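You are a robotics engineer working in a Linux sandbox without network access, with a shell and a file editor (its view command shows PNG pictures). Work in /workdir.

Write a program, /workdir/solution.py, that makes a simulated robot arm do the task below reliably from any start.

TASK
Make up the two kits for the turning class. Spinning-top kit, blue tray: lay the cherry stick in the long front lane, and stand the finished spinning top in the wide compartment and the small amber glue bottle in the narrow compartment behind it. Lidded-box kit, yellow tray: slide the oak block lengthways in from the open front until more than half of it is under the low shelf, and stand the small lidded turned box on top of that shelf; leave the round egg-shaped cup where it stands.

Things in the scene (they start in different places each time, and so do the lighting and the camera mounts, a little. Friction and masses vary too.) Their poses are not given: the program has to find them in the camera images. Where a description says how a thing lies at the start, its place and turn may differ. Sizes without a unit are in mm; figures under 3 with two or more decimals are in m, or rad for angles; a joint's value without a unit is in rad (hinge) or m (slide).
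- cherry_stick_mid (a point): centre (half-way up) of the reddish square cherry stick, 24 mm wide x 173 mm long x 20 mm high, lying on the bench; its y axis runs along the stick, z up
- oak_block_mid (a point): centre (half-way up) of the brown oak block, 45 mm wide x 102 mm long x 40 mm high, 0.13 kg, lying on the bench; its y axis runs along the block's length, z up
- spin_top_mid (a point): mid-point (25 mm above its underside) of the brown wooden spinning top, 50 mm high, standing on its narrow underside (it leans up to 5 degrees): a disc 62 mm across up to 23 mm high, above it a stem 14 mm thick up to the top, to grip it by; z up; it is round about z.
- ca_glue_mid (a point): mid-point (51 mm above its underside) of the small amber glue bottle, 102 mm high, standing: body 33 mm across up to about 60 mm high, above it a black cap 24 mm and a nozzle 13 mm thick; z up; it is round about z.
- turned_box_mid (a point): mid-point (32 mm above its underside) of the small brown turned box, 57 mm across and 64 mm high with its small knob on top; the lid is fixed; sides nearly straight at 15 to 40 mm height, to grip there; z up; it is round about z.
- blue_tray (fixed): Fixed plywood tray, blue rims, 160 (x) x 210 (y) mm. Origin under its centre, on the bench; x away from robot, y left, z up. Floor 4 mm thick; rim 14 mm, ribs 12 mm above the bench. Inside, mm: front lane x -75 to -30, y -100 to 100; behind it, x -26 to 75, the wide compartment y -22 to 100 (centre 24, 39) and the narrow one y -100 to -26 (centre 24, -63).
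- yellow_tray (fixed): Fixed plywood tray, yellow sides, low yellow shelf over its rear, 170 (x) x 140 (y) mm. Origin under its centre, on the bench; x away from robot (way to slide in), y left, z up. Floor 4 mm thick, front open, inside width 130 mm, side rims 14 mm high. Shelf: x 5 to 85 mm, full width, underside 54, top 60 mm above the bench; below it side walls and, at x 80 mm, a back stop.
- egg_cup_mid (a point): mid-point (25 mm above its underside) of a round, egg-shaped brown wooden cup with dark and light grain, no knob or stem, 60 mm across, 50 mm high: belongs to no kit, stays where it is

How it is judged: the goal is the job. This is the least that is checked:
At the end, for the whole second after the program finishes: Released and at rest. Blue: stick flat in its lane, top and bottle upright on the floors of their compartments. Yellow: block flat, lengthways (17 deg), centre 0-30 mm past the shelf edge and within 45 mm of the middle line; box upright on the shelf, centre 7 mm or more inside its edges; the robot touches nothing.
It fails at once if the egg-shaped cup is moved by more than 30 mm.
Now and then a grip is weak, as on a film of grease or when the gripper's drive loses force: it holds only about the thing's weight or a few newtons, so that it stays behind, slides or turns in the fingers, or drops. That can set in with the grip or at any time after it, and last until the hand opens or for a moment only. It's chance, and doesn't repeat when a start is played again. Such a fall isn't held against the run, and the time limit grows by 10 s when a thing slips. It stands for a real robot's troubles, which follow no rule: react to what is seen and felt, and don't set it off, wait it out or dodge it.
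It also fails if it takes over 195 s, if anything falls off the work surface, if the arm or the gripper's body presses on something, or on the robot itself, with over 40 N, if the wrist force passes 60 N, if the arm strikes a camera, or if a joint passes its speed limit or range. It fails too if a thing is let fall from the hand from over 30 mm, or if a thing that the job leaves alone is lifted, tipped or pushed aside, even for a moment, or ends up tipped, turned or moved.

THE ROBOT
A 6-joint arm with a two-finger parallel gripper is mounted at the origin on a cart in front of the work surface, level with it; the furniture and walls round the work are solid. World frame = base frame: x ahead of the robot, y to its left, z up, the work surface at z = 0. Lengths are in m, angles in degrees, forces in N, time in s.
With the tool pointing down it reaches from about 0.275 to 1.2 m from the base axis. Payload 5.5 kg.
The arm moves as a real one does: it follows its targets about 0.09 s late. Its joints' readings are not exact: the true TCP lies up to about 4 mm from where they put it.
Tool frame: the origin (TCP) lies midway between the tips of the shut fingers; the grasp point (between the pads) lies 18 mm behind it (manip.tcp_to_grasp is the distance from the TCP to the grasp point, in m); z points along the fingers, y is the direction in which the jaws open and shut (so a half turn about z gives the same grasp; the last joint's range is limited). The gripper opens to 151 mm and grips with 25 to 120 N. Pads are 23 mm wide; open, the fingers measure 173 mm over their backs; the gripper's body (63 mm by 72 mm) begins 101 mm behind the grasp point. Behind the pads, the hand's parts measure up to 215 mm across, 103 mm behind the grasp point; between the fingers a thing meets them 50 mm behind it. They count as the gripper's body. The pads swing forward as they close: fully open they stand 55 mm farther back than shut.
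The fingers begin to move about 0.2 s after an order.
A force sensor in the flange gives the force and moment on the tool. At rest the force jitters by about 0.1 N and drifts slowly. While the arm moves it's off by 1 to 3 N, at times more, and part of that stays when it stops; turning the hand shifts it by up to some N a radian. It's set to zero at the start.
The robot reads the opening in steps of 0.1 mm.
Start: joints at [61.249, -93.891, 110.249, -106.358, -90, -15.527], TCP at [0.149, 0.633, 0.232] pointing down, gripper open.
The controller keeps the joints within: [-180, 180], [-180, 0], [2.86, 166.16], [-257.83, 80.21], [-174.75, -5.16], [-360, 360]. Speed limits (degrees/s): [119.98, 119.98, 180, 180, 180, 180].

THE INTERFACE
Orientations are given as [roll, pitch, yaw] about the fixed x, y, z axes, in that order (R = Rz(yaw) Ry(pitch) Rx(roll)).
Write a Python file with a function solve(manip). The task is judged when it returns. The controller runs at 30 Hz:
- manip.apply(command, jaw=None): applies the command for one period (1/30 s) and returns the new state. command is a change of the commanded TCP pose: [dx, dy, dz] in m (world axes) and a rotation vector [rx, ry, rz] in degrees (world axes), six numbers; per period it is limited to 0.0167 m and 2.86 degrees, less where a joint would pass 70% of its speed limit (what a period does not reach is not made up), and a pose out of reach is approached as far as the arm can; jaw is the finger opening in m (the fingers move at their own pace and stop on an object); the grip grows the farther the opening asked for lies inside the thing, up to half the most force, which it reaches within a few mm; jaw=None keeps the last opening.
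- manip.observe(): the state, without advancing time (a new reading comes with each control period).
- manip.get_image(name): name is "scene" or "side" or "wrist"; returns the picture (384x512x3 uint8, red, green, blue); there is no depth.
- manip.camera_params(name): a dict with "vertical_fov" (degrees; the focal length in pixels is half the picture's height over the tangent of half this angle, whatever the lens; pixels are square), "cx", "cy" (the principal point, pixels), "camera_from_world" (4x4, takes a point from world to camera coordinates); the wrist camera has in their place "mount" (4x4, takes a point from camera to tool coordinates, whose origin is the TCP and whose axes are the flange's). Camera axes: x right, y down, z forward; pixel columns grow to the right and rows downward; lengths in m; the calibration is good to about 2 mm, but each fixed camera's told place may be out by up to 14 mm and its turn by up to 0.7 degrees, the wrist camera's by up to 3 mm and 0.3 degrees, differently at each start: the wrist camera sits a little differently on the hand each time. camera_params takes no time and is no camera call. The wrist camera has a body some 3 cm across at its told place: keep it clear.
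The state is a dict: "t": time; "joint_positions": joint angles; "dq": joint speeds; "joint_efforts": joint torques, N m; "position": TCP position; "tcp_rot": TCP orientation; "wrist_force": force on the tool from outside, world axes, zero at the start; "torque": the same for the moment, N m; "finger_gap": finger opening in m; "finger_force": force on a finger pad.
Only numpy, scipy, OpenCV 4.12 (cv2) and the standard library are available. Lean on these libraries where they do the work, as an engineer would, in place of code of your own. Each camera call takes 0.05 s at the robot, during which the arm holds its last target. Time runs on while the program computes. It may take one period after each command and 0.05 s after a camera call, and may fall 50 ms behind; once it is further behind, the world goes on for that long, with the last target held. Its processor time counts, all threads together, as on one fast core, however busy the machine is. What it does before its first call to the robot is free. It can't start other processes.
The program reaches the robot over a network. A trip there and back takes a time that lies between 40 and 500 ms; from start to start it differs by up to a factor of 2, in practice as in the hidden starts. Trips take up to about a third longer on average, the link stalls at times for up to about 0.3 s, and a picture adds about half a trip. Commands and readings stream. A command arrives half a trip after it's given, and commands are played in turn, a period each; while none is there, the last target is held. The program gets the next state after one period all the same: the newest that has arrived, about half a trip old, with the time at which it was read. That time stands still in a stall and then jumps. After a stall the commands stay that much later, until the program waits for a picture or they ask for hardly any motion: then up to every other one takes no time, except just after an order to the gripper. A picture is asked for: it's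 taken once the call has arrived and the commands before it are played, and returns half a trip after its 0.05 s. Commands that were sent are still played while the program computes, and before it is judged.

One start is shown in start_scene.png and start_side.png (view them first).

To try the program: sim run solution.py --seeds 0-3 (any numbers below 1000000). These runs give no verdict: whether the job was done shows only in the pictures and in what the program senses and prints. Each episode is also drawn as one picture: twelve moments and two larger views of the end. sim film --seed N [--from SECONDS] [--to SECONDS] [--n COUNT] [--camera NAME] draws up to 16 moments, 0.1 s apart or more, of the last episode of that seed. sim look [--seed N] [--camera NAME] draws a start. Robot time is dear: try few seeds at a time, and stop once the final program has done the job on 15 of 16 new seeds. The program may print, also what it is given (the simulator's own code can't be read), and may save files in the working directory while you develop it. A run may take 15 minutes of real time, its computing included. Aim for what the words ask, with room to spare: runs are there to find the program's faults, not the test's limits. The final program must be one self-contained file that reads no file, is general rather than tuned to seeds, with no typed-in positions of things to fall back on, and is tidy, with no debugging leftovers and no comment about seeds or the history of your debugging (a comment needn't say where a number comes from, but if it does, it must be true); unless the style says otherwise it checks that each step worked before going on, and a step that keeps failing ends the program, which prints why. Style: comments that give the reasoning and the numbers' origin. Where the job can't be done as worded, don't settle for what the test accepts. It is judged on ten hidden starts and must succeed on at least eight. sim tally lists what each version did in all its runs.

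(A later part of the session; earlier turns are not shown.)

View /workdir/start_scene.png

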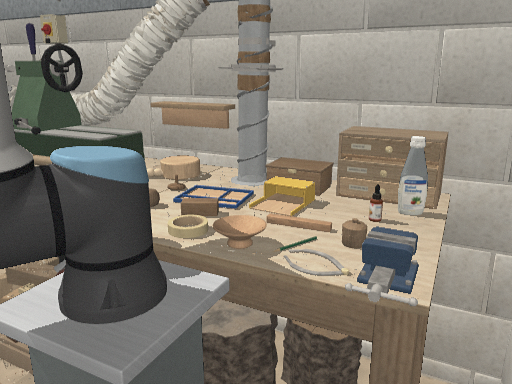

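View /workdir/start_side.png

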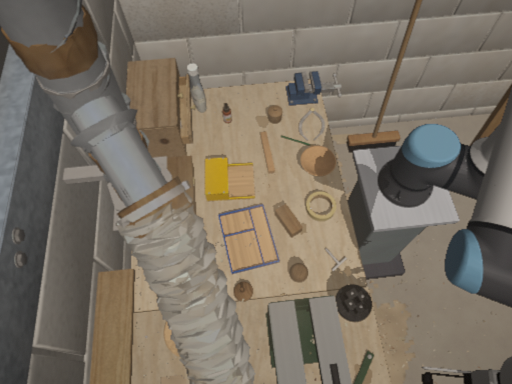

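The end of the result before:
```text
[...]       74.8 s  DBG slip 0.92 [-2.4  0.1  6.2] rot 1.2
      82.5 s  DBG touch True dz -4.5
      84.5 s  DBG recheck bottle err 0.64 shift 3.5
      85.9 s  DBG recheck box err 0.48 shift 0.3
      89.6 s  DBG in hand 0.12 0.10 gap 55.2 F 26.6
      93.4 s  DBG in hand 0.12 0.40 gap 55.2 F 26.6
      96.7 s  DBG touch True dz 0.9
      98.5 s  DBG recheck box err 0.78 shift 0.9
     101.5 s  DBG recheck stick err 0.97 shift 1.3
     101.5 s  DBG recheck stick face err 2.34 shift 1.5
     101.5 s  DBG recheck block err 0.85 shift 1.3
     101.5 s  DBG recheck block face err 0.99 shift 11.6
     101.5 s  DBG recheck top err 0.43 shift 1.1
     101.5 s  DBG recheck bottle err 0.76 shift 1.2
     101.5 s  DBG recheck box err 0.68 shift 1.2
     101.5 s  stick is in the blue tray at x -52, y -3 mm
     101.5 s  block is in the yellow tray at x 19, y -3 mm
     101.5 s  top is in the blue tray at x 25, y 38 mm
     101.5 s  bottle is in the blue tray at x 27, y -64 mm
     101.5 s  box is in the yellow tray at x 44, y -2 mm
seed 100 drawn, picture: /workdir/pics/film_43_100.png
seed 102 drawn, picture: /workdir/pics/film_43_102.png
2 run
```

```bash
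cd /workdir; cat > dev/t9.py <<'E'
from t5 import *
o=[]
for f,ts,col in (('33138',(46.7,88.2,89.3),'wood'),('85123',(69.9,74.2,50.6),'bottle')):
    V,tr,th=load(f'data/r{f}.log')
    for t in ts:
        v=min(V,key=lambda v:abs(v.t-t)); x=0 if t==89.3 else 156; c=lambda a:cv2.resize(a[110:270,x:x+200],None,fx=2.5,fy=2.5)
        o+=[c((255*(v.im/255)**.7).astype('u1')),c(np.dstack([(v.maps[col if t!=50.6 else 'wood'].clip(0,1)*255).astype('u1')]*3))]
mont(o,'m1.png',4)
E
python3 dev/t9.py
```

View /workdir/m1.png

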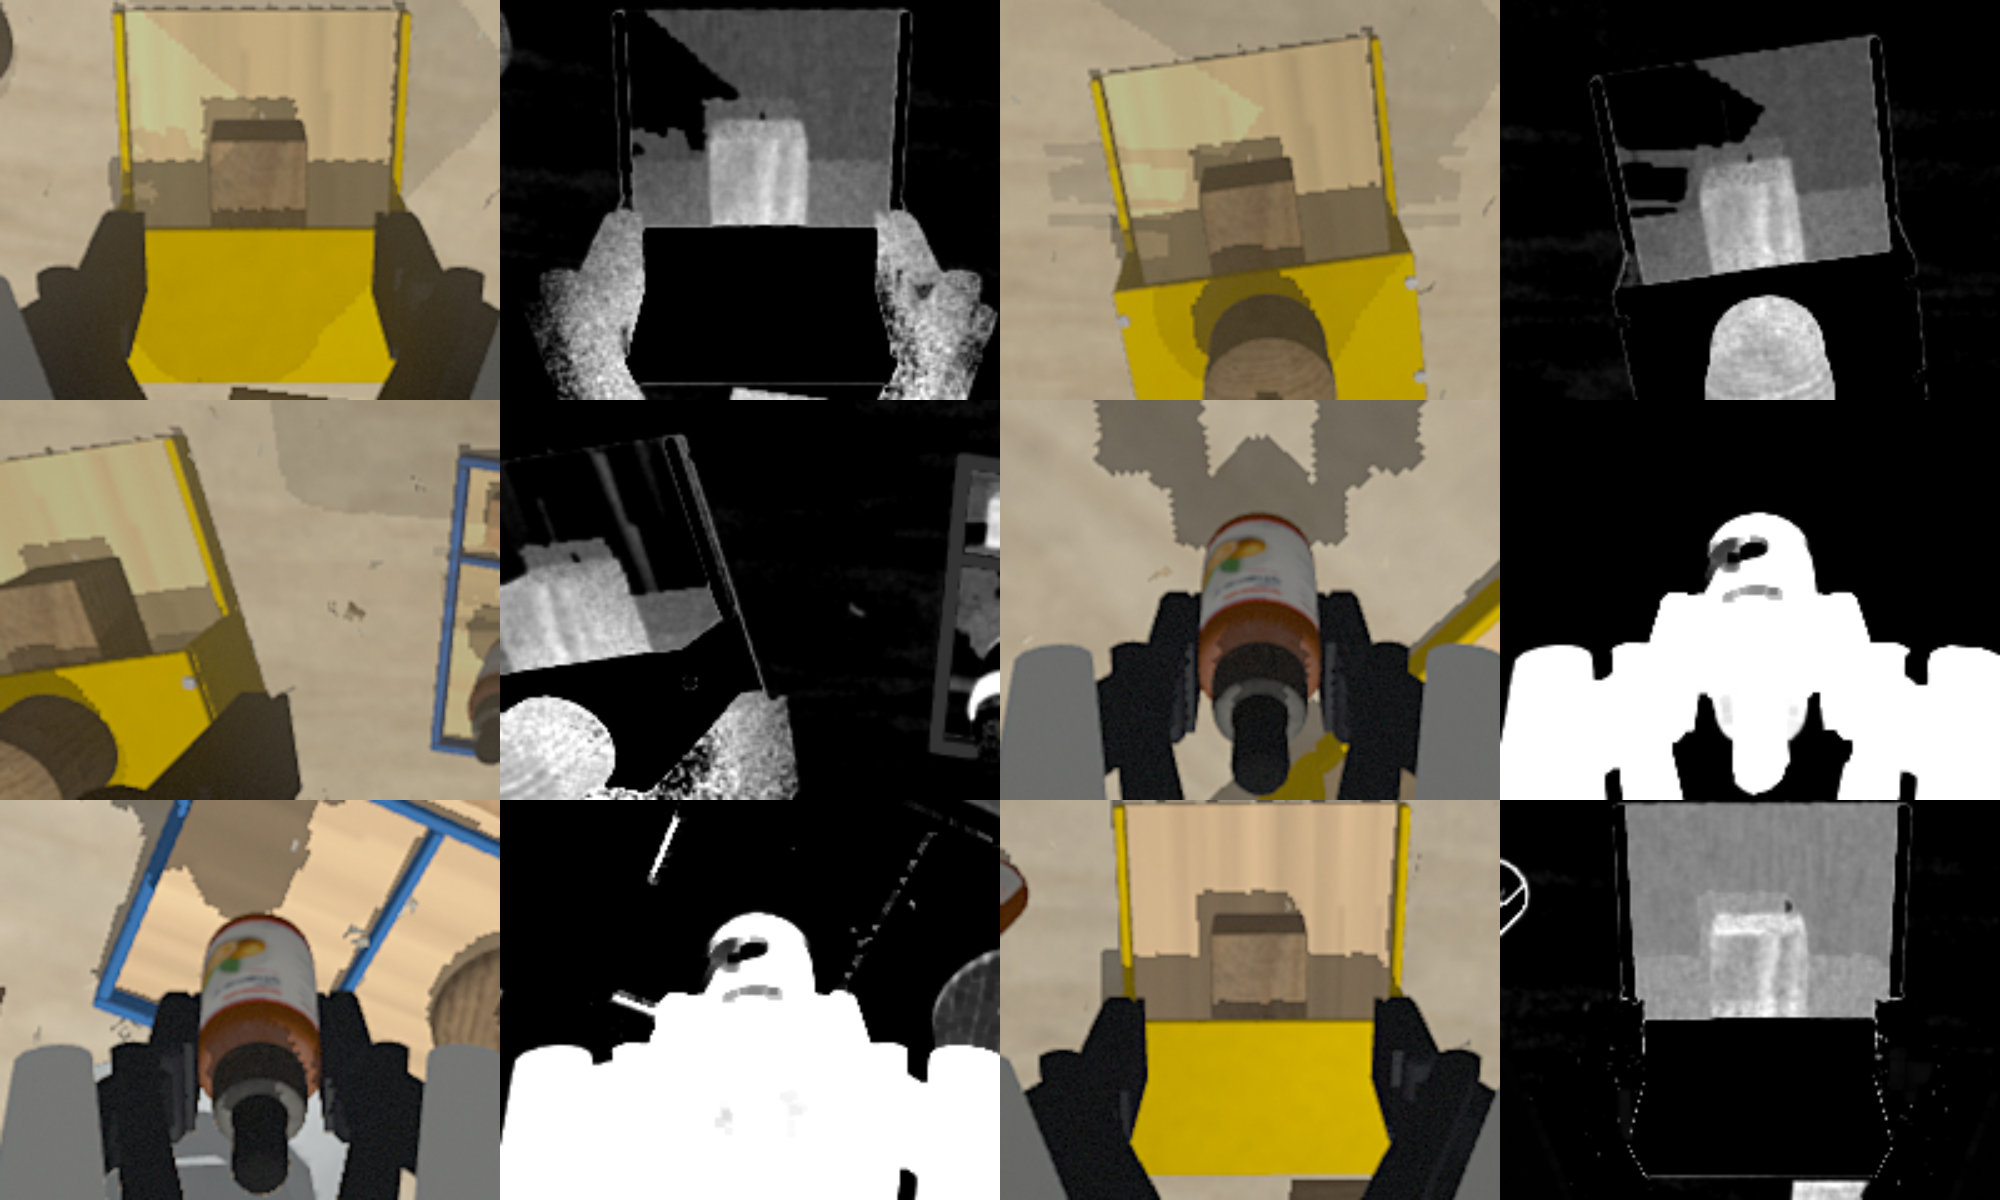

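```bash
cd /workdir; PYTHONPATH=dev python3 - <<'E'
from ed import Ed
e=Ed()
e.rep('''        for shape in shapes:
            T, error = fit(shape, expected, views, hidden_by=self.hidden_by(name, expected))
''','''        # A wide search can jump to the edge of the thing's shadow, so a narrow one competes with it.
        for shape, reaches in product(shapes, (WIDE, (4, 4, 4))):
            T, error = fit(shape, expected, views, hidden_by=self.hidden_by(name, expected), reaches=reaches)
''')
e.rep("reaches=(14, 10, 6, 4, 4)):","reaches=WIDE):")
e.rep("ANY = np.eye(6)\n","ANY = np.eye(6)\nWIDE = (14, 10, 6, 4, 4)            # px searched for an edge, step by step\n")
e.rep("import numpy as np\nimport cv2\n","from itertools import product\n\nimport cv2\nimport numpy as np\n")
e.save()
E
cat > dev/t12.py <<'E'
from t5 import *
J=Job.__new__(Job)
for f in sorted(glob.glob('data/r*.log')):
    par,ims,log=read(f); ims=[x for x in ims if abs(x[1]['position'][1])<.6]
    if not 80<ims[-1][1]['t']<130 or ims[-1][1]['finger_gap']<.15: continue
    cam=Camera(par); V=[mk(cam,*x) for x in ims[:9]]; tr=find_trays(V); calibrate(cam,tr,V); cam.mount[2,3]-=.0022; J.trays=tr
    V=[mk(cam,*x,.0022) for x in ims[-2:]]; o=[]
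    for dx in (0,.012,-.012):
        J.things={'block':tr['yellow tray']@resting('block',(.0195+dx,-.002),90,FLOOR)}; ok=J.seen_nearby('block',V); o.append((ok,round(J.in_tray('block')[0,3]*1e3)))
    print(f,o)
E
OMP_NUM_THREADS=1 python3 dev/t12.py
```

```text
data/r23738.log [(True, 19), (True, 19), (True, 11)]
data/r32062.log [(True, 19), (True, 32), (True, 8)]
data/r33138.log [(True, 19), (True, 30), (True, 8)]
data/r50352.log [(True, 19), (True, 19), (True, 19)]
data/r61740.log [(True, 20), (True, 20), (True, 20)]
data/r68056.log [(True, 18), (True, 18), (True, 7)]
data/r74685.log [(True, 19), (True, 19), (True, 19)]
data/r85123.log [(True, 19), (True, 18), (True, 7)]
data/r91330.log [(True, 20), (True, 20), (True, 20)]
data/r92235.log [(True, 20), (True, 20), (True, 20)]
data/r93715.log [(True, 20), (True, 27), (True, 9)]
data/r96040.log [(True, 20), (True, 20), (True, 20)]
data/r99566.log [(True, 20), (True, 20), (True, 20)]
```

```bash
cd /workdir; sim run solution.py --seeds 200-207 > f2.txt; python3 - <<'E'
import re
s=open('f2.txt').read()
print(re.sub(r'\n +[\d.]+ s  (\w+) is in the \w+ tray at x (\S+), y (\S+) mm',r' | \1 \2 \3',s).replace("  peaks (forces smoothed over 0.04 s; joint_speed as a share of its limit):",""))
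E
```

```text
seed 200: ran (93.17 s, 0.55 s of it while the program computed)
 {'wrist_N': 19.83, 'joint_speed': 0.55}
  printed: | stick -53 -0 | block 20 -2 | top 24 37 | bottle 25 -63 | box 44 -1
seed 201: ran (94.25 s, 0.59 s of it while the program computed)
 {'wrist_N': 20.4, 'joint_speed': 0.53}
  printed: | stick -53 -1 | block 19 -1 | top 25 37 | bottle 24 -65 | box 44 -2
seed 202: ran (101.5 s, 1.02 s of it while the program computed)
 {'wrist_N': 23.22, 'joint_speed': 0.62}
  printed:
      83.4 s  box: the grip went slack before the lift | stick -53 -1 | block 19 -3 | top 25 38 | bottle 24 -63 | box 44 -2
seed 203: ran (94.62 s, 0.68 s of it while the program computed)
 {'wrist_N': 19.64, 'joint_speed': 0.58}
  printed: | stick -52 -3 | block 19 -2 | top 23 37 | bottle 24 -65 | box 43 -2
seed 204: ran (119.77 s, 0.68 s of it while the program computed)
 {'wrist_N': 23.53, 'joint_speed': 0.53}
  printed:
      89.4 s  the box seems to have moved in the fingers; aiming anew | stick -52 -1 | block 19 -3 | top 24 38 | bottle 25 -64 | box 47 -1
seed 205: ran (89.71 s, 0.8 s of it while the program computed)
 {'wrist_N': 21.26, 'joint_speed': 0.58}
  printed: | stick -52 -1 | block 19 -3 | top 24 38 | bottle 24 -64 | box 44 -1
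seed 206: ran (117.42 s, 0.87 s of it while the program computed)
 {'wrist_N': 28.45, 'joint_speed': 0.51}
  printed:
      21.2 s  stick: the grip went slack before the lift
      42.2 s  block: the grip was failing, so it was put back
      85.3 s  the bottle seems to have moved in the fingers; aiming anew | stick -53 -1 | block 19 -2 | top 24 37 | bottle 26 -65 | box 43 -1
seed 207: ran (94.27 s, 0.68 s of it while the program computed)
 {'wrist_N': 24.23, 'joint_speed': 0.46}
  printed: | stick -53 -2 | block 19 -3 | top 23 38 | bottle 24 -64 | box 44 -2
seed 200 drawn, picture: /workdir/pics/film_51_200.png
seed 201 drawn, picture: /workdir/pics/film_51_201.png
seed 202 drawn, picture: /workdir/pics/film_51_202.png
seed 203 drawn, picture: /workdir/pics/film_51_203.png
seed 204 drawn, picture: /workdir/pics/film_51_204.png
seed 205 drawn, picture: /workdir/pics/film_51_205.png
seed 206 drawn, picture: /workdir/pics/film_51_206.png
seed 207 drawn, picture: /workdir/pics/film_51_207.png
8 run
```

```bash
cd /workdir; sim film --seed 204 --from 86 --to 119 --n 16 --camera wrist; sim run solution.py --seeds 208-215 > f3.txt; python3 - <<'E'
import re,glob,cv2,numpy as np
s=open('f3.txt').read()
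print(re.sub(r'\n +[\d.]+ s  (\w+) is in the \w+ tray at x (\S+), y (\S+) mm',r' | \1 \2 \3',s).replace("  peaks (forces smoothed over 0.04 s; joint_speed as a share of its limit):",""))
fs=re.findall(r'picture: (\S+)',open('f2.txt').read()+s)
for k in (0,1):
    a=[cv2.resize(cv2.imread(f)[675:],None,fx=.8,fy=.8,interpolation=cv2.INTER_AREA) for f in fs[8*k:8*k+8]]
    cv2.imwrite(f'end{k}.png',np.vstack([np.hstack(a[i:i+2]) for i in range(0,8,2)]))
E
```

View /workdir/end0.png

View /workdir/end1.png

```text
picture: /workdir/pics/part_2_204.png
seed 208: ran (95.51 s, 0.61 s of it while the program computed)
 {'wrist_N': 18.07, 'joint_speed': 0.62}
  printed: | stick -53 -0 | block 19 -2 | top 25 38 | bottle 25 -64 | box 43 -2
seed 209: ran (112.09 s, 0.87 s of it while the program computed)
 {'wrist_N': 21.18, 'joint_speed': 0.61}
  printed:
      64.4 s  top: the grip was failing, so it was put back | stick -53 -1 | block 20 -2 | top 25 38 | bottle 24 -64 | box 43 -2
seed 210: ran (94.87 s, 0.79 s of it while the program computed)
 {'wrist_N': 21.32, 'joint_speed': 0.46}
  printed: | stick -53 -2 | block 20 -2 | top 24 38 | bottle 24 -63 | box 44 -1
seed 211: ran (111.42 s, 0.88 s of it while the program computed)
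 {'wrist_N': 22.85, 'joint_speed': 0.62}
  printed:
      41.9 s  block: the grip was failing, so it was put back | stick -53 -1 | block 19 -3 | top 25 38 | bottle 24 -64 | box 44 -1
seed 212: ran (93.84 s, 0.83 s of it while the program computed)
 {'wrist_N': 21.29, 'joint_speed': 0.5}
  printed: | stick -53 -2 | block 20 -2 | top 23 38 | bottle 23 -64 | box 44 -2
seed 213: ran (95.97 s, 0.84 s of it while the program computed)
 {'wrist_N': 22.53, 'joint_speed': 0.55}
  printed: | stick -53 -1 | block 20 -1 | top 24 38 | bottle 25 -65 | box 43 -1
seed 214: ran (95.33 s, 0.95 s of it while the program computed)
 {'wrist_N': 21.0, 'joint_speed': 0.53}
  printed: | stick -53 -2 | block 20 -3 | top 24 38 | bottle 24 -63 | box 43 -2
seed 215: ran (90.79 s, 0.68 s of it while the program computed)
 {'wrist_N': 20.43, 'joint_speed': 0.52}
  printed: | stick -53 -0 | block 19 -2 | top 24 37 | bottle 23 -64 | box 42 -2
seed 208 drawn, picture: /workdir/pics/film_59_208.png
seed 209 drawn, picture: /workdir/pics/film_59_209.png
seed 210 drawn, picture: /workdir/pics/film_59_210.png
seed 211 drawn, picture: /workdir/pics/film_59_211.png
seed 212 drawn, picture: /workdir/pics/film_59_212.png
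seed 213 drawn, picture: /workdir/pics/film_59_213.png
seed 214 drawn, picture: /workdir/pics/film_59_214.png
seed 215 drawn, picture: /workdir/pics/film_59_215.png
8 run
```

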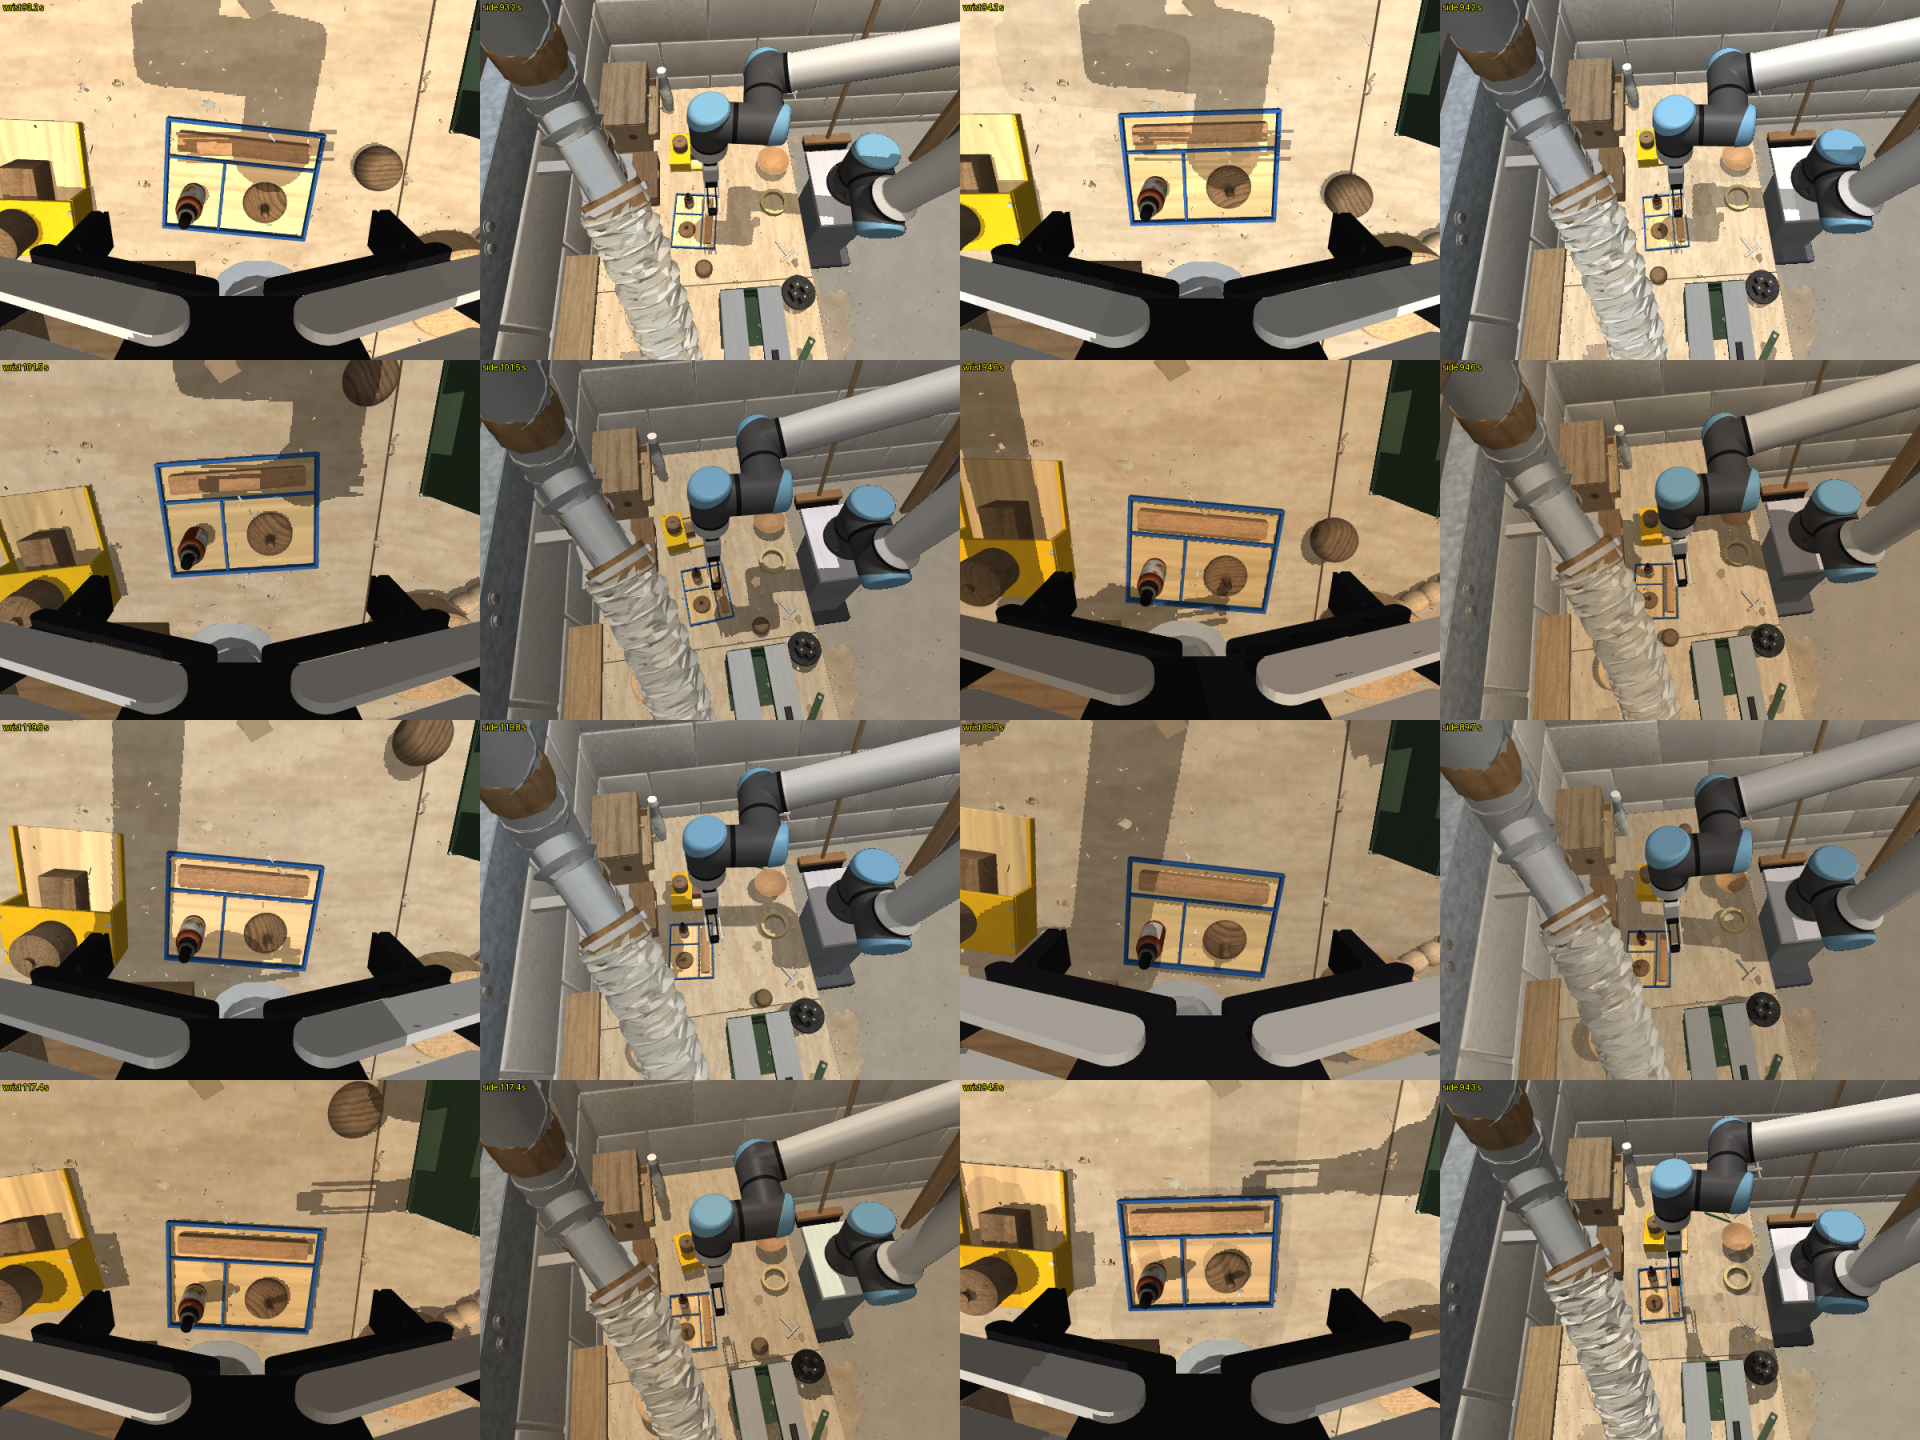

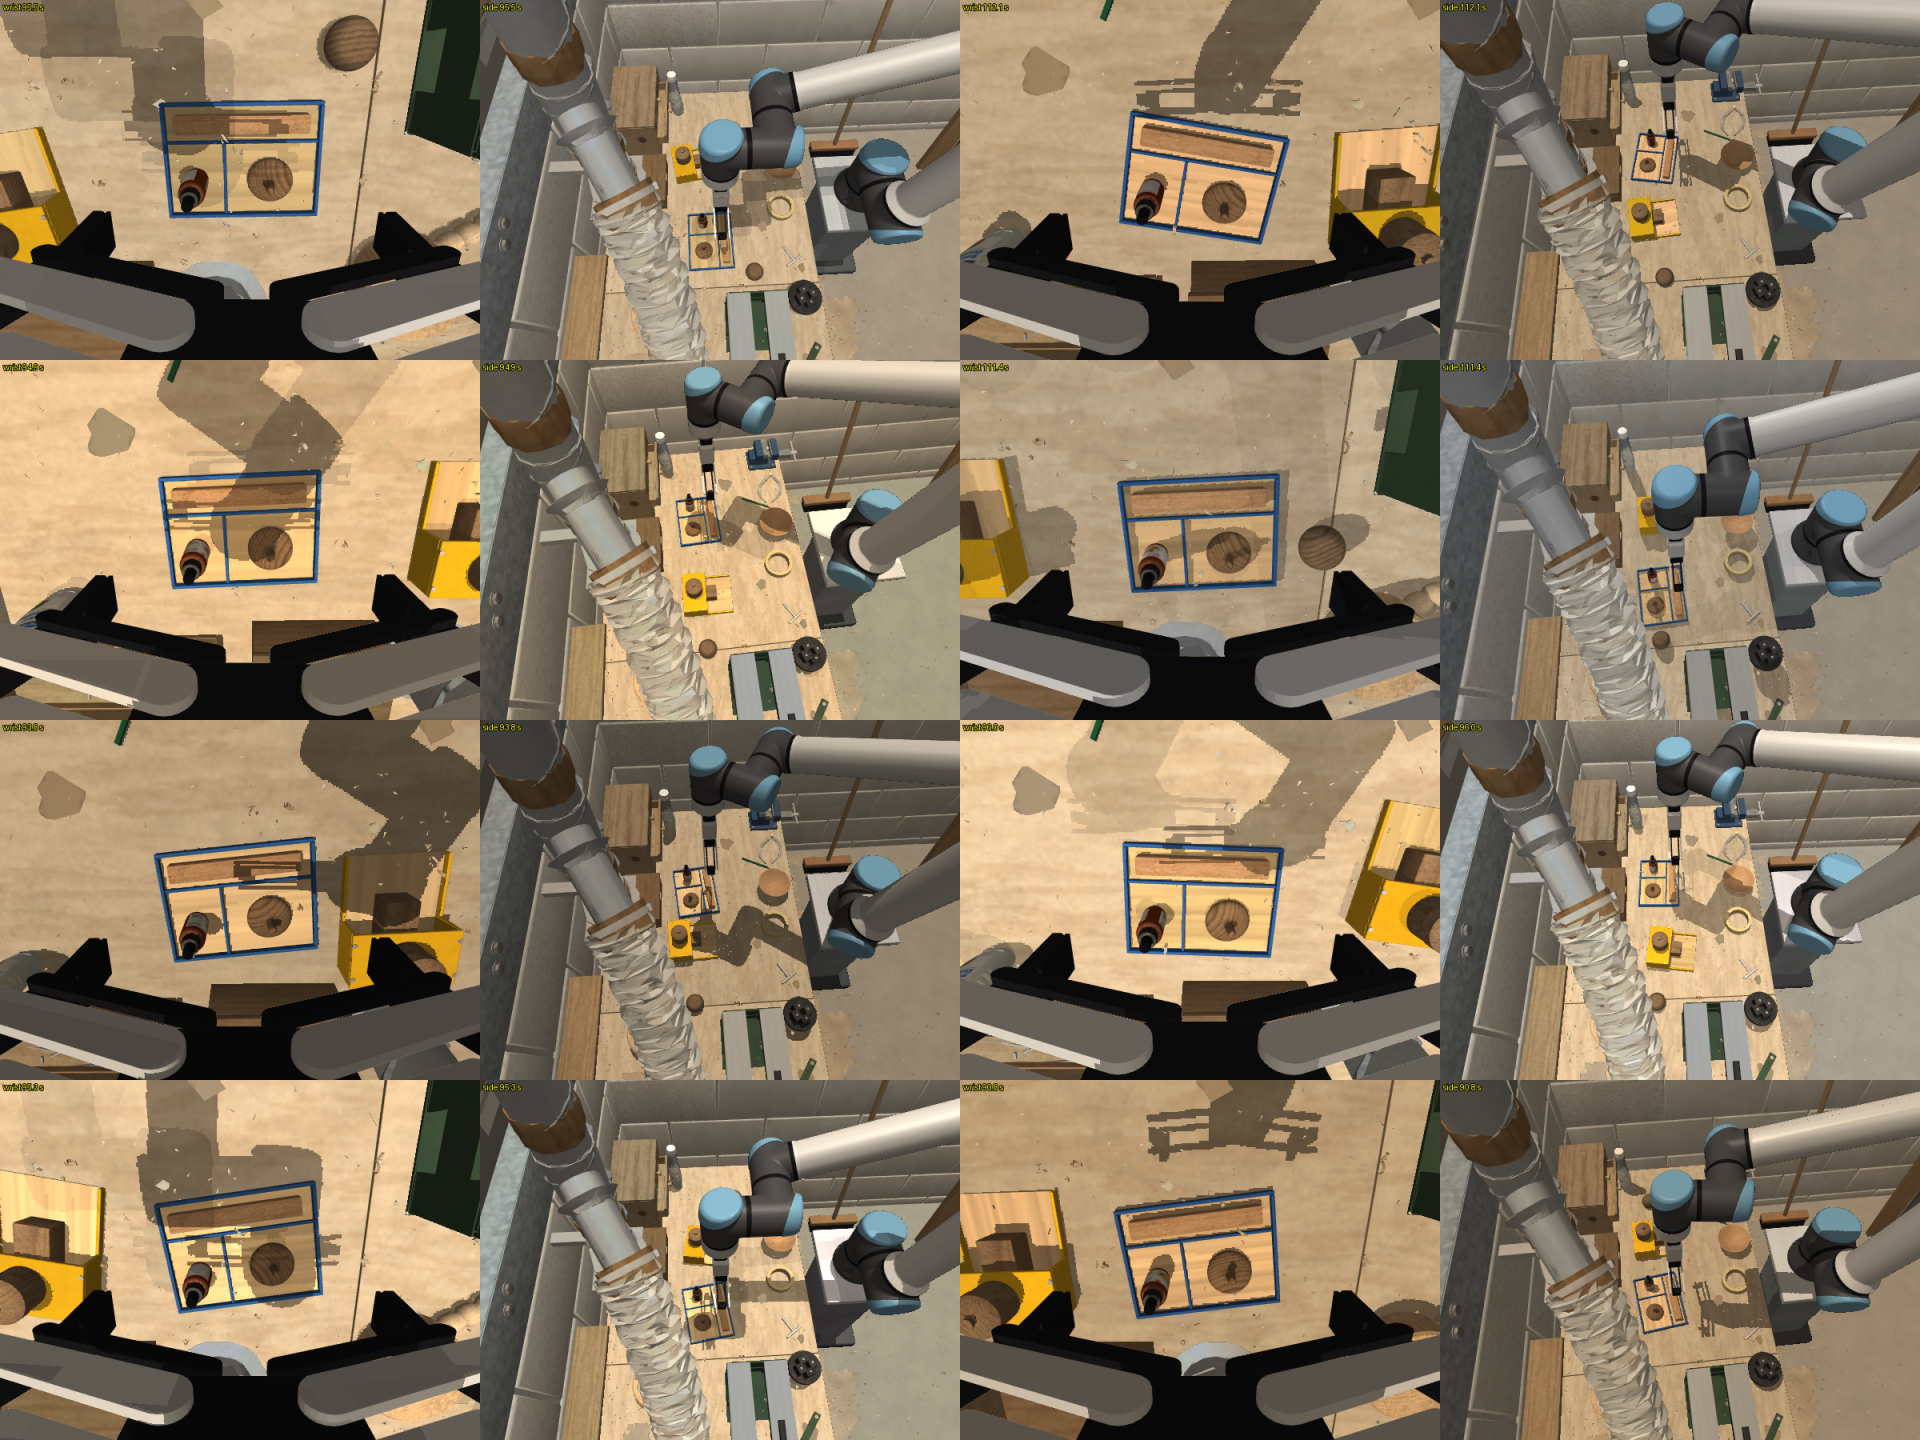

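```bash
cd /workdir && sim tally; python3 -m py_compile solution.py && wc -l solution.py; grep -n -i -E "seed|DBG|open\(" solution.py
```

View /workdir/pics/part_2_204.png

```text
versions 1-1: 1 runs
version 2, dev/p1.py: 1 runs, on seeds 1; peak wrist force 40 N, highest fall 0 mm, largest shift of a thing to be left alone 0 mm
version 3, dev/p2.py: 5 runs, on seeds 2-6; peak wrist force 6 N, highest fall 0 mm, largest shift of a thing to be left alone 0 mm
version 4, dev/p2.py: 4 runs, on seeds 2-5; peak wrist force 6 N, highest fall 0 mm, largest shift of a thing to be left alone 0 mm
version 5, dev/rec.py: 1 runs, on seeds 1; peak wrist force 62 N, highest fall 0 mm, largest shift of a thing to be left alone 0 mm
version 6, dev/e1.py: 1 runs, on seeds 1; peak wrist force 15 N, highest fall 0 mm, largest shift of a thing to be left alone 0 mm
version 7, dev/rec.py: 8 runs, on seeds 1,4-9; peak wrist force 61 N, highest fall 0 mm, largest shift of a thing to be left alone 0 mm
version 8, dev/e2.py: 2 runs, on seeds 7-8; peak wrist force 21 N, highest fall 6 mm, largest shift of a thing to be left alone 0 mm
version 9, dev/e3.py: 2 runs, on seeds 10-11; peak wrist force 23 N, highest fall 1 mm, largest shift of a thing to be left alone 0 mm
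version 10, dev/rec.py: 8 runs, on seeds 12-19; peak wrist force 23 N, highest fall 43 mm, largest shift of a thing to be left alone 0 mm
version 11, solution.py: 8 runs, on seeds 100-107; peak wrist force 22 N, highest fall 5 mm, largest shift of a thing to be left alone 0 mm
version 12, dev/recd.py: 2 runs, on seeds 100,102; peak wrist force 20 N, highest fall 0 mm, largest shift of a thing to be left alone 0 mm
version 13, solution.py as it stands: 16 runs, on seeds 200-215; peak wrist force 28 N, highest fall 0 mm, largest shift of a thing to be left alone 0 mm
1219 solution.py
```

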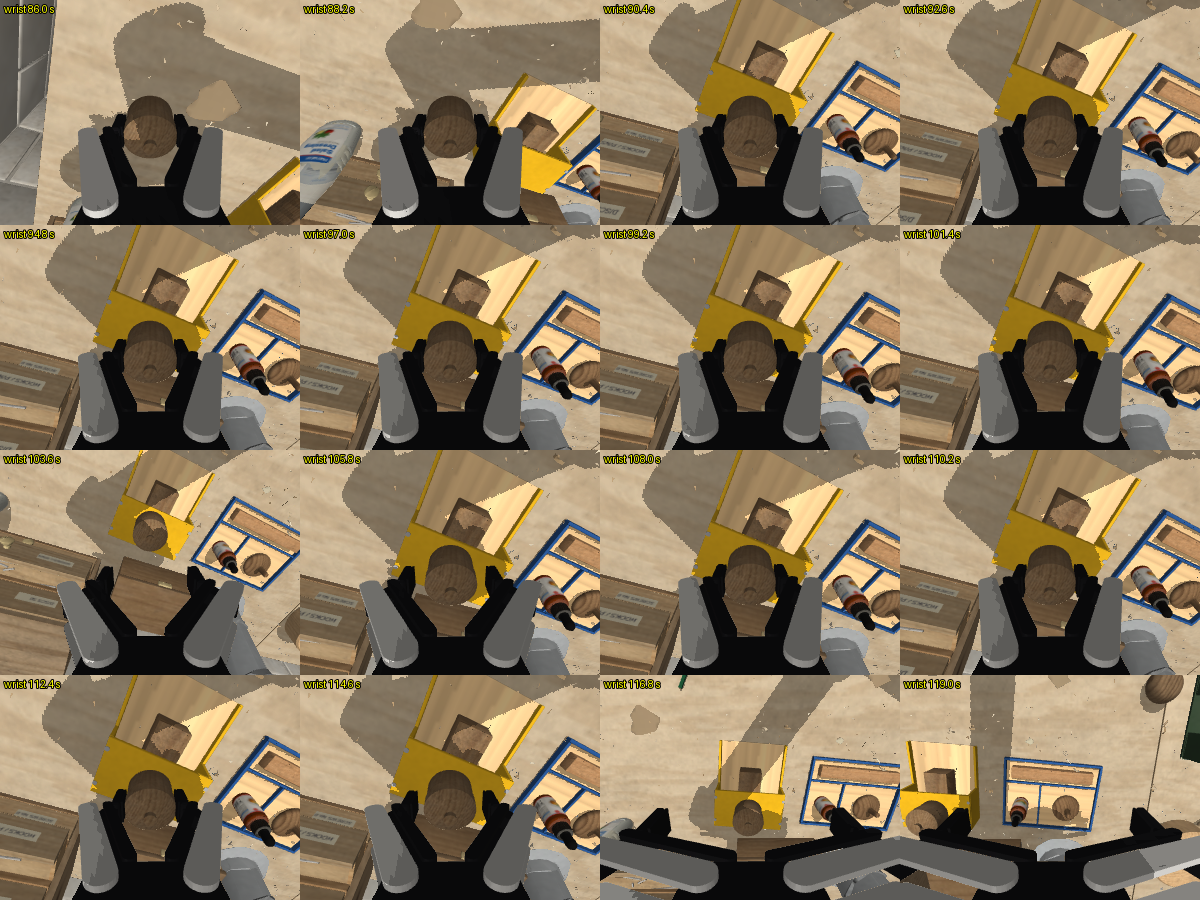

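```bash
cd /workdir && grep -rl "moved in the fingers" --include=* . /tmp/bash_jobs.* 2>/dev/null | head -20; grep -n "print(" solution.py
```

```text
./solution.py
./f1.txt
./dev/sol2.py
./dev/solution_dbg.py
./f2.txt
./__pycache__/solution.cpython-313.pyc
413:def footprint(name, T):
729:        print(f"{self.arm.state['t']:6.1f} s  {text}")
733:        return np.array(FURNITURE + [o for name in known if name != but for o in footprint(name, known[name])])
1219:        print("stopped:", reason)
```

```bash
cd /workdir && cat f1.txt f2.txt | cut -c1-200
```

```text
seed 100: ran (105.3 s, 0.52 s of it while the program computed)
  peaks (forces smoothed over 0.04 s; joint_speed as a share of its limit): {'wrist_N': 19.0, 'joint_speed': 0.58}
  printed:
    stopped: the kits do not stay made up
seed 101: ran (88.97 s, 0.78 s of it while the program computed)
  peaks (forces smoothed over 0.04 s; joint_speed as a share of its limit): {'wrist_N': 20.26, 'joint_speed': 0.63}
  printed:
      87.6 s  stick is in the blue tray at x -53, y -1 mm
      87.6 s  block is in the yellow tray at x 20, y -2 mm
      87.6 s  top is in the blue tray at x 23, y 39 mm
      87.6 s  bottle is in the blue tray at x 24, y -64 mm
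      87.6 s  box is in the yellow tray at x 44, y -1 mm
seed 102: ran (126.12 s, 1.11 s of it while the program computed)
  peaks (forces smoothed over 0.04 s; joint_speed as a share of its limit): {'wrist_N': 22.09, 'joint_speed': 0.59}
  printed:
      39.2 s  the block seems to have moved in the fingers; aiming anew
      62.5 s  the top seems to have moved in the fingers; aiming anew
      86.4 s  the bottle seems to have moved in the fingers; aiming anew
     124.8 s  stick is in the blue tray at x -52, y -3 mm
     124.8 s  block is in the yellow tray at x 19, y -3 mm
     124.8 s  top is in the blue tray at x 25, y 36 mm
     124.8 s  bottle is in the blue tray at x 29, y -62 mm
     124.8 s  box is in the yellow tray at x 44, y -2 mm
seed 103: ran (96.25 s, 0.57 s of it while the program computed)
  peaks (forces smoothed over 0.04 s; joint_speed as a share of its limit): {'wrist_N': 19.8, 'joint_speed': 0.51}
  printed:
      78.2 s  box: no firm grip (gap 55.6 mm, 4 N)
      94.9 s  stick is in the blue tray at x -53, y -0 mm
      94.9 s  block is in the yellow tray at x 19, y -2 mm
      94.9 s  top is in the blue tray at x 22, y 39 mm
      94.9 s  bottle is in the blue tray at x 24, y -65 mm
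      94.9 s  box is in the yellow tray at x 44, y -2 mm
seed 104: ran (105.98 s, 0.88 s of it while the program computed)
  peaks (forces smoothed over 0.04 s; joint_speed as a share of its limit): {'wrist_N': 21.58, 'joint_speed': 0.49}
  printed:
     104.6 s  stick is in the blue tray at x -52, y -3 mm
     104.6 s  block is in the yellow tray at x 19, y -3 mm
     104.6 s  top is in the blue tray at x 24, y 38 mm
     104.6 s  bottle is in the blue tray at x 25, y -64 mm
     104.6 s  box is in the yellow tray at x 44, y -2 mm
seed 105: ran (94.9 s, 0.64 s of it while the program computed)
  peaks (forces smoothed over 0.04 s; joint_speed as a share of its limit): {'wrist_N': 21.98, 'joint_speed': 0.6}
  printed:
      93.5 s  stick is in the blue tray at x -53, y -0 mm
      93.5 s  block is in the yellow tray at x 19, y -2 mm
      93.5 s  top is in the blue tray at x 24, y 37 mm
      93.5 s  bottle is in the blue tray at x 24, y -64 mm
      93.5 s  box is in the yellow tray at x 44, y -2 mm
seed 106: ran (95.25 s, 0.8 s of it while the program computed)
  peaks (forces smoothed over 0.04 s; joint_speed as a share of its limit): {'wrist_N': 19.47, 'joint_speed': 0.47}
  printed:
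      93.9 s  stick is in the blue tray at x -53, y -2 mm
      93.9 s  block is in the yellow tray at x 20, y -2 mm
      93.9 s  top is in the blue tray at x 23, y 38 mm
      93.9 s  bottle is in the blue tray at x 25, y -65 mm
      93.9 s  box is in the yellow tray at x 45, y -1 mm
seed 107: ran (88.81 s, 0.7 s of it while the program computed)
  peaks (forces smoothed over 0.04 s; joint_speed as a share of its limit): {'wrist_N': 18.8, 'joint_speed': 0.55}
  printed:
      87.5 s  stick is in the blue tray at x -53, y 0 mm
      87.5 s  block is in the yellow tray at x 19, y -2 mm
      87.5 s  top is in the blue tray at x 24, y 37 mm
      87.5 s  bottle is in the blue tray at x 24, y -64 mm
      87.5 s  box is in the yellow tray at x 43, y -2 mm
seed 100 drawn, picture: /workdir/pics/film_41_100.png
seed 101 drawn, picture: /workdir/pics/film_41_101.png
seed 102 drawn, picture: /workdir/pics/film_41_102.png
seed 103 drawn, picture: /workdir/pics/film_41_103.png
seed 104 drawn, picture: /workdir/pics/film_41_104.png
seed 105 drawn, picture: /workdir/pics/film_41_105.png
seed 106 drawn, picture: /workdir/pics/film_41_106.png
seed 107 drawn, picture: /workdir/pics/film_41_107.png
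8 run
seed 200: ran (93.17 s, 0.55 s of it while the program computed)
  peaks (forces smoothed over 0.04 s; joint_speed as a share of its limit): {'wrist_N': 19.83, 'joint_speed': 0.55}
  printed:
      91.8 s  stick is in the blue tray at x -53, y -0 mm
      91.8 s  block is in the yellow tray at x 20, y -2 mm
      91.8 s  top is in the blue tray at x 24, y 37 mm
      91.8 s  bottle is in the blue tray at x 25, y -63 mm
      91.8 s  box is in the yellow tray at x 44, y -1 mm
seed 201: ran (94.25 s, 0.59 s of it while the program computed)
  peaks (forces smoothed over 0.04 s; joint_speed as a share of its limit): {'wrist_N': 20.4, 'joint_speed': 0.53}
  printed:
      92.9 s  stick is in the blue tray at x -53, y -1 mm
      92.9 s  block is in the yellow tray at x 19, y -1 mm
      92.9 s  top is in the blue tray at x 25, y 37 mm
      92.9 s  bottle is in the blue tray at x 24, y -65 mm
      92.9 s  box is in the yellow tray at x 44, y -2 mm
seed 202: ran (101.5 s, 1.02 s of it while the program computed)
  peaks (forces smoothed over 0.04 s; joint_speed as a share of its limit): {'wrist_N': 23.22, 'joint_speed': 0.62}
  printed:
      83.4 s  box: the grip went slack before the lift
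     100.1 s  stick is in the blue tray at x -53, y -1 mm
     100.1 s  block is in the yellow tray at x 19, y -3 mm
     100.1 s  top is in the blue tray at x 25, y 38 mm
     100.1 s  bottle is in the blue tray at x 24, y -63 mm
     100.1 s  box is in the yellow tray at x 44, y -2 mm
seed 203: ran (94.62 s, 0.68 s of it while the program computed)
  peaks (forces smoothed over 0.04 s; joint_speed as a share of its limit): {'wrist_N': 19.64, 'joint_speed': 0.58}
  printed:
      93.2 s  stick is in the blue tray at x -52, y -3 mm
      93.2 s  block is in the yellow tray at x 19, y -2 mm
      93.2 s  top is in the blue tray at x 23, y 37 mm
      93.2 s  bottle is in the blue tray at x 24, y -65 mm
      93.2 s  box is in the yellow tray at x 43, y -2 mm
seed 204: ran (119.77 s, 0.68 s of it while the program computed)
  peaks (forces smoothed over 0.04 s; joint_speed as a share of its limit): {'wrist_N': 23.53, 'joint_speed': 0.53}
  printed:
      89.4 s  the box seems to have moved in the fingers; aiming anew
     118.4 s  stick is in the blue tray at x -52, y -1 mm
     118.4 s  block is in the yellow tray at x 19, y -3 mm
     118.4 s  top is in the blue tray at x 24, y 38 mm
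     118.4 s  bottle is in the blue tray at x 25, y -64 mm
     118.4 s  box is in the yellow tray at x 47, y -1 mm
seed 205: ran (89.71 s, 0.8 s of it while the program computed)
  peaks (forces smoothed over 0.04 s; joint_speed as a share of its limit): {'wrist_N': 21.26, 'joint_speed': 0.58}
  printed:
      88.4 s  stick is in the blue tray at x -52, y -1 mm
      88.4 s  block is in the yellow tray at x 19, y -3 mm
      88.4 s  top is in the blue tray at x 24, y 38 mm
      88.4 s  bottle is in the blue tray at x 24, y -64 mm
      88.4 s  box is in the yellow tray at x 44, y -1 mm
seed 206: ran (117.42 s, 0.87 s of it while the program computed)
  peaks (forces smoothed over 0.04 s; joint_speed as a share of its limit): {'wrist_N': 28.45, 'joint_speed': 0.51}
  printed:
      21.2 s  stick: the grip went slack before the lift
      42.2 s  block: the grip was failing, so it was put back
      85.3 s  the bottle seems to have moved in the fingers; aiming anew
     116.1 s  stick is in the blue tray at x -53, y -1 mm
     116.1 s  block is in the yellow tray at x 19, y -2 mm
     116.1 s  top is in the blue tray at x 24, y 37 mm
     116.1 s  bottle is in the blue tray at x 26, y -65 mm
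     116.1 s  box is in the yellow tray at x 43, y -1 mm
seed 207: ran (94.27 s, 0.68 s of it while the program computed)
  peaks (forces smoothed over 0.04 s; joint_speed as a share of its limit): {'wrist_N': 24.23, 'joint_speed': 0.46}
  printed:
      92.9 s  stick is in the blue tray at x -53, y -2 mm
      92.9 s  block is in the yellow tray at x 19, y -3 mm
      92.9 s  top is in the blue tray at x 23, y 38 mm
      92.9 s  bottle is in the blue tray at x 24, y -64 mm
      92.9 s  box is in the yellow tray at x 44, y -2 mm
seed 200 drawn, picture: /workdir/pics/film_51_200.png
seed 201 drawn, picture: /workdir/pics/film_51_201.png
seed 202 drawn, picture: /workdir/pics/film_51_202.png
seed 203 drawn, picture: /workdir/pics/film_51_203.png
seed 204 drawn, picture: /workdir/pics/film_51_204.png
seed 205 drawn, picture: /workdir/pics/film_51_205.png
seed 206 drawn, picture: /workdir/pics/film_51_206.png
seed 207 drawn, picture: /workdir/pics/film_51_207.png
8 run
```

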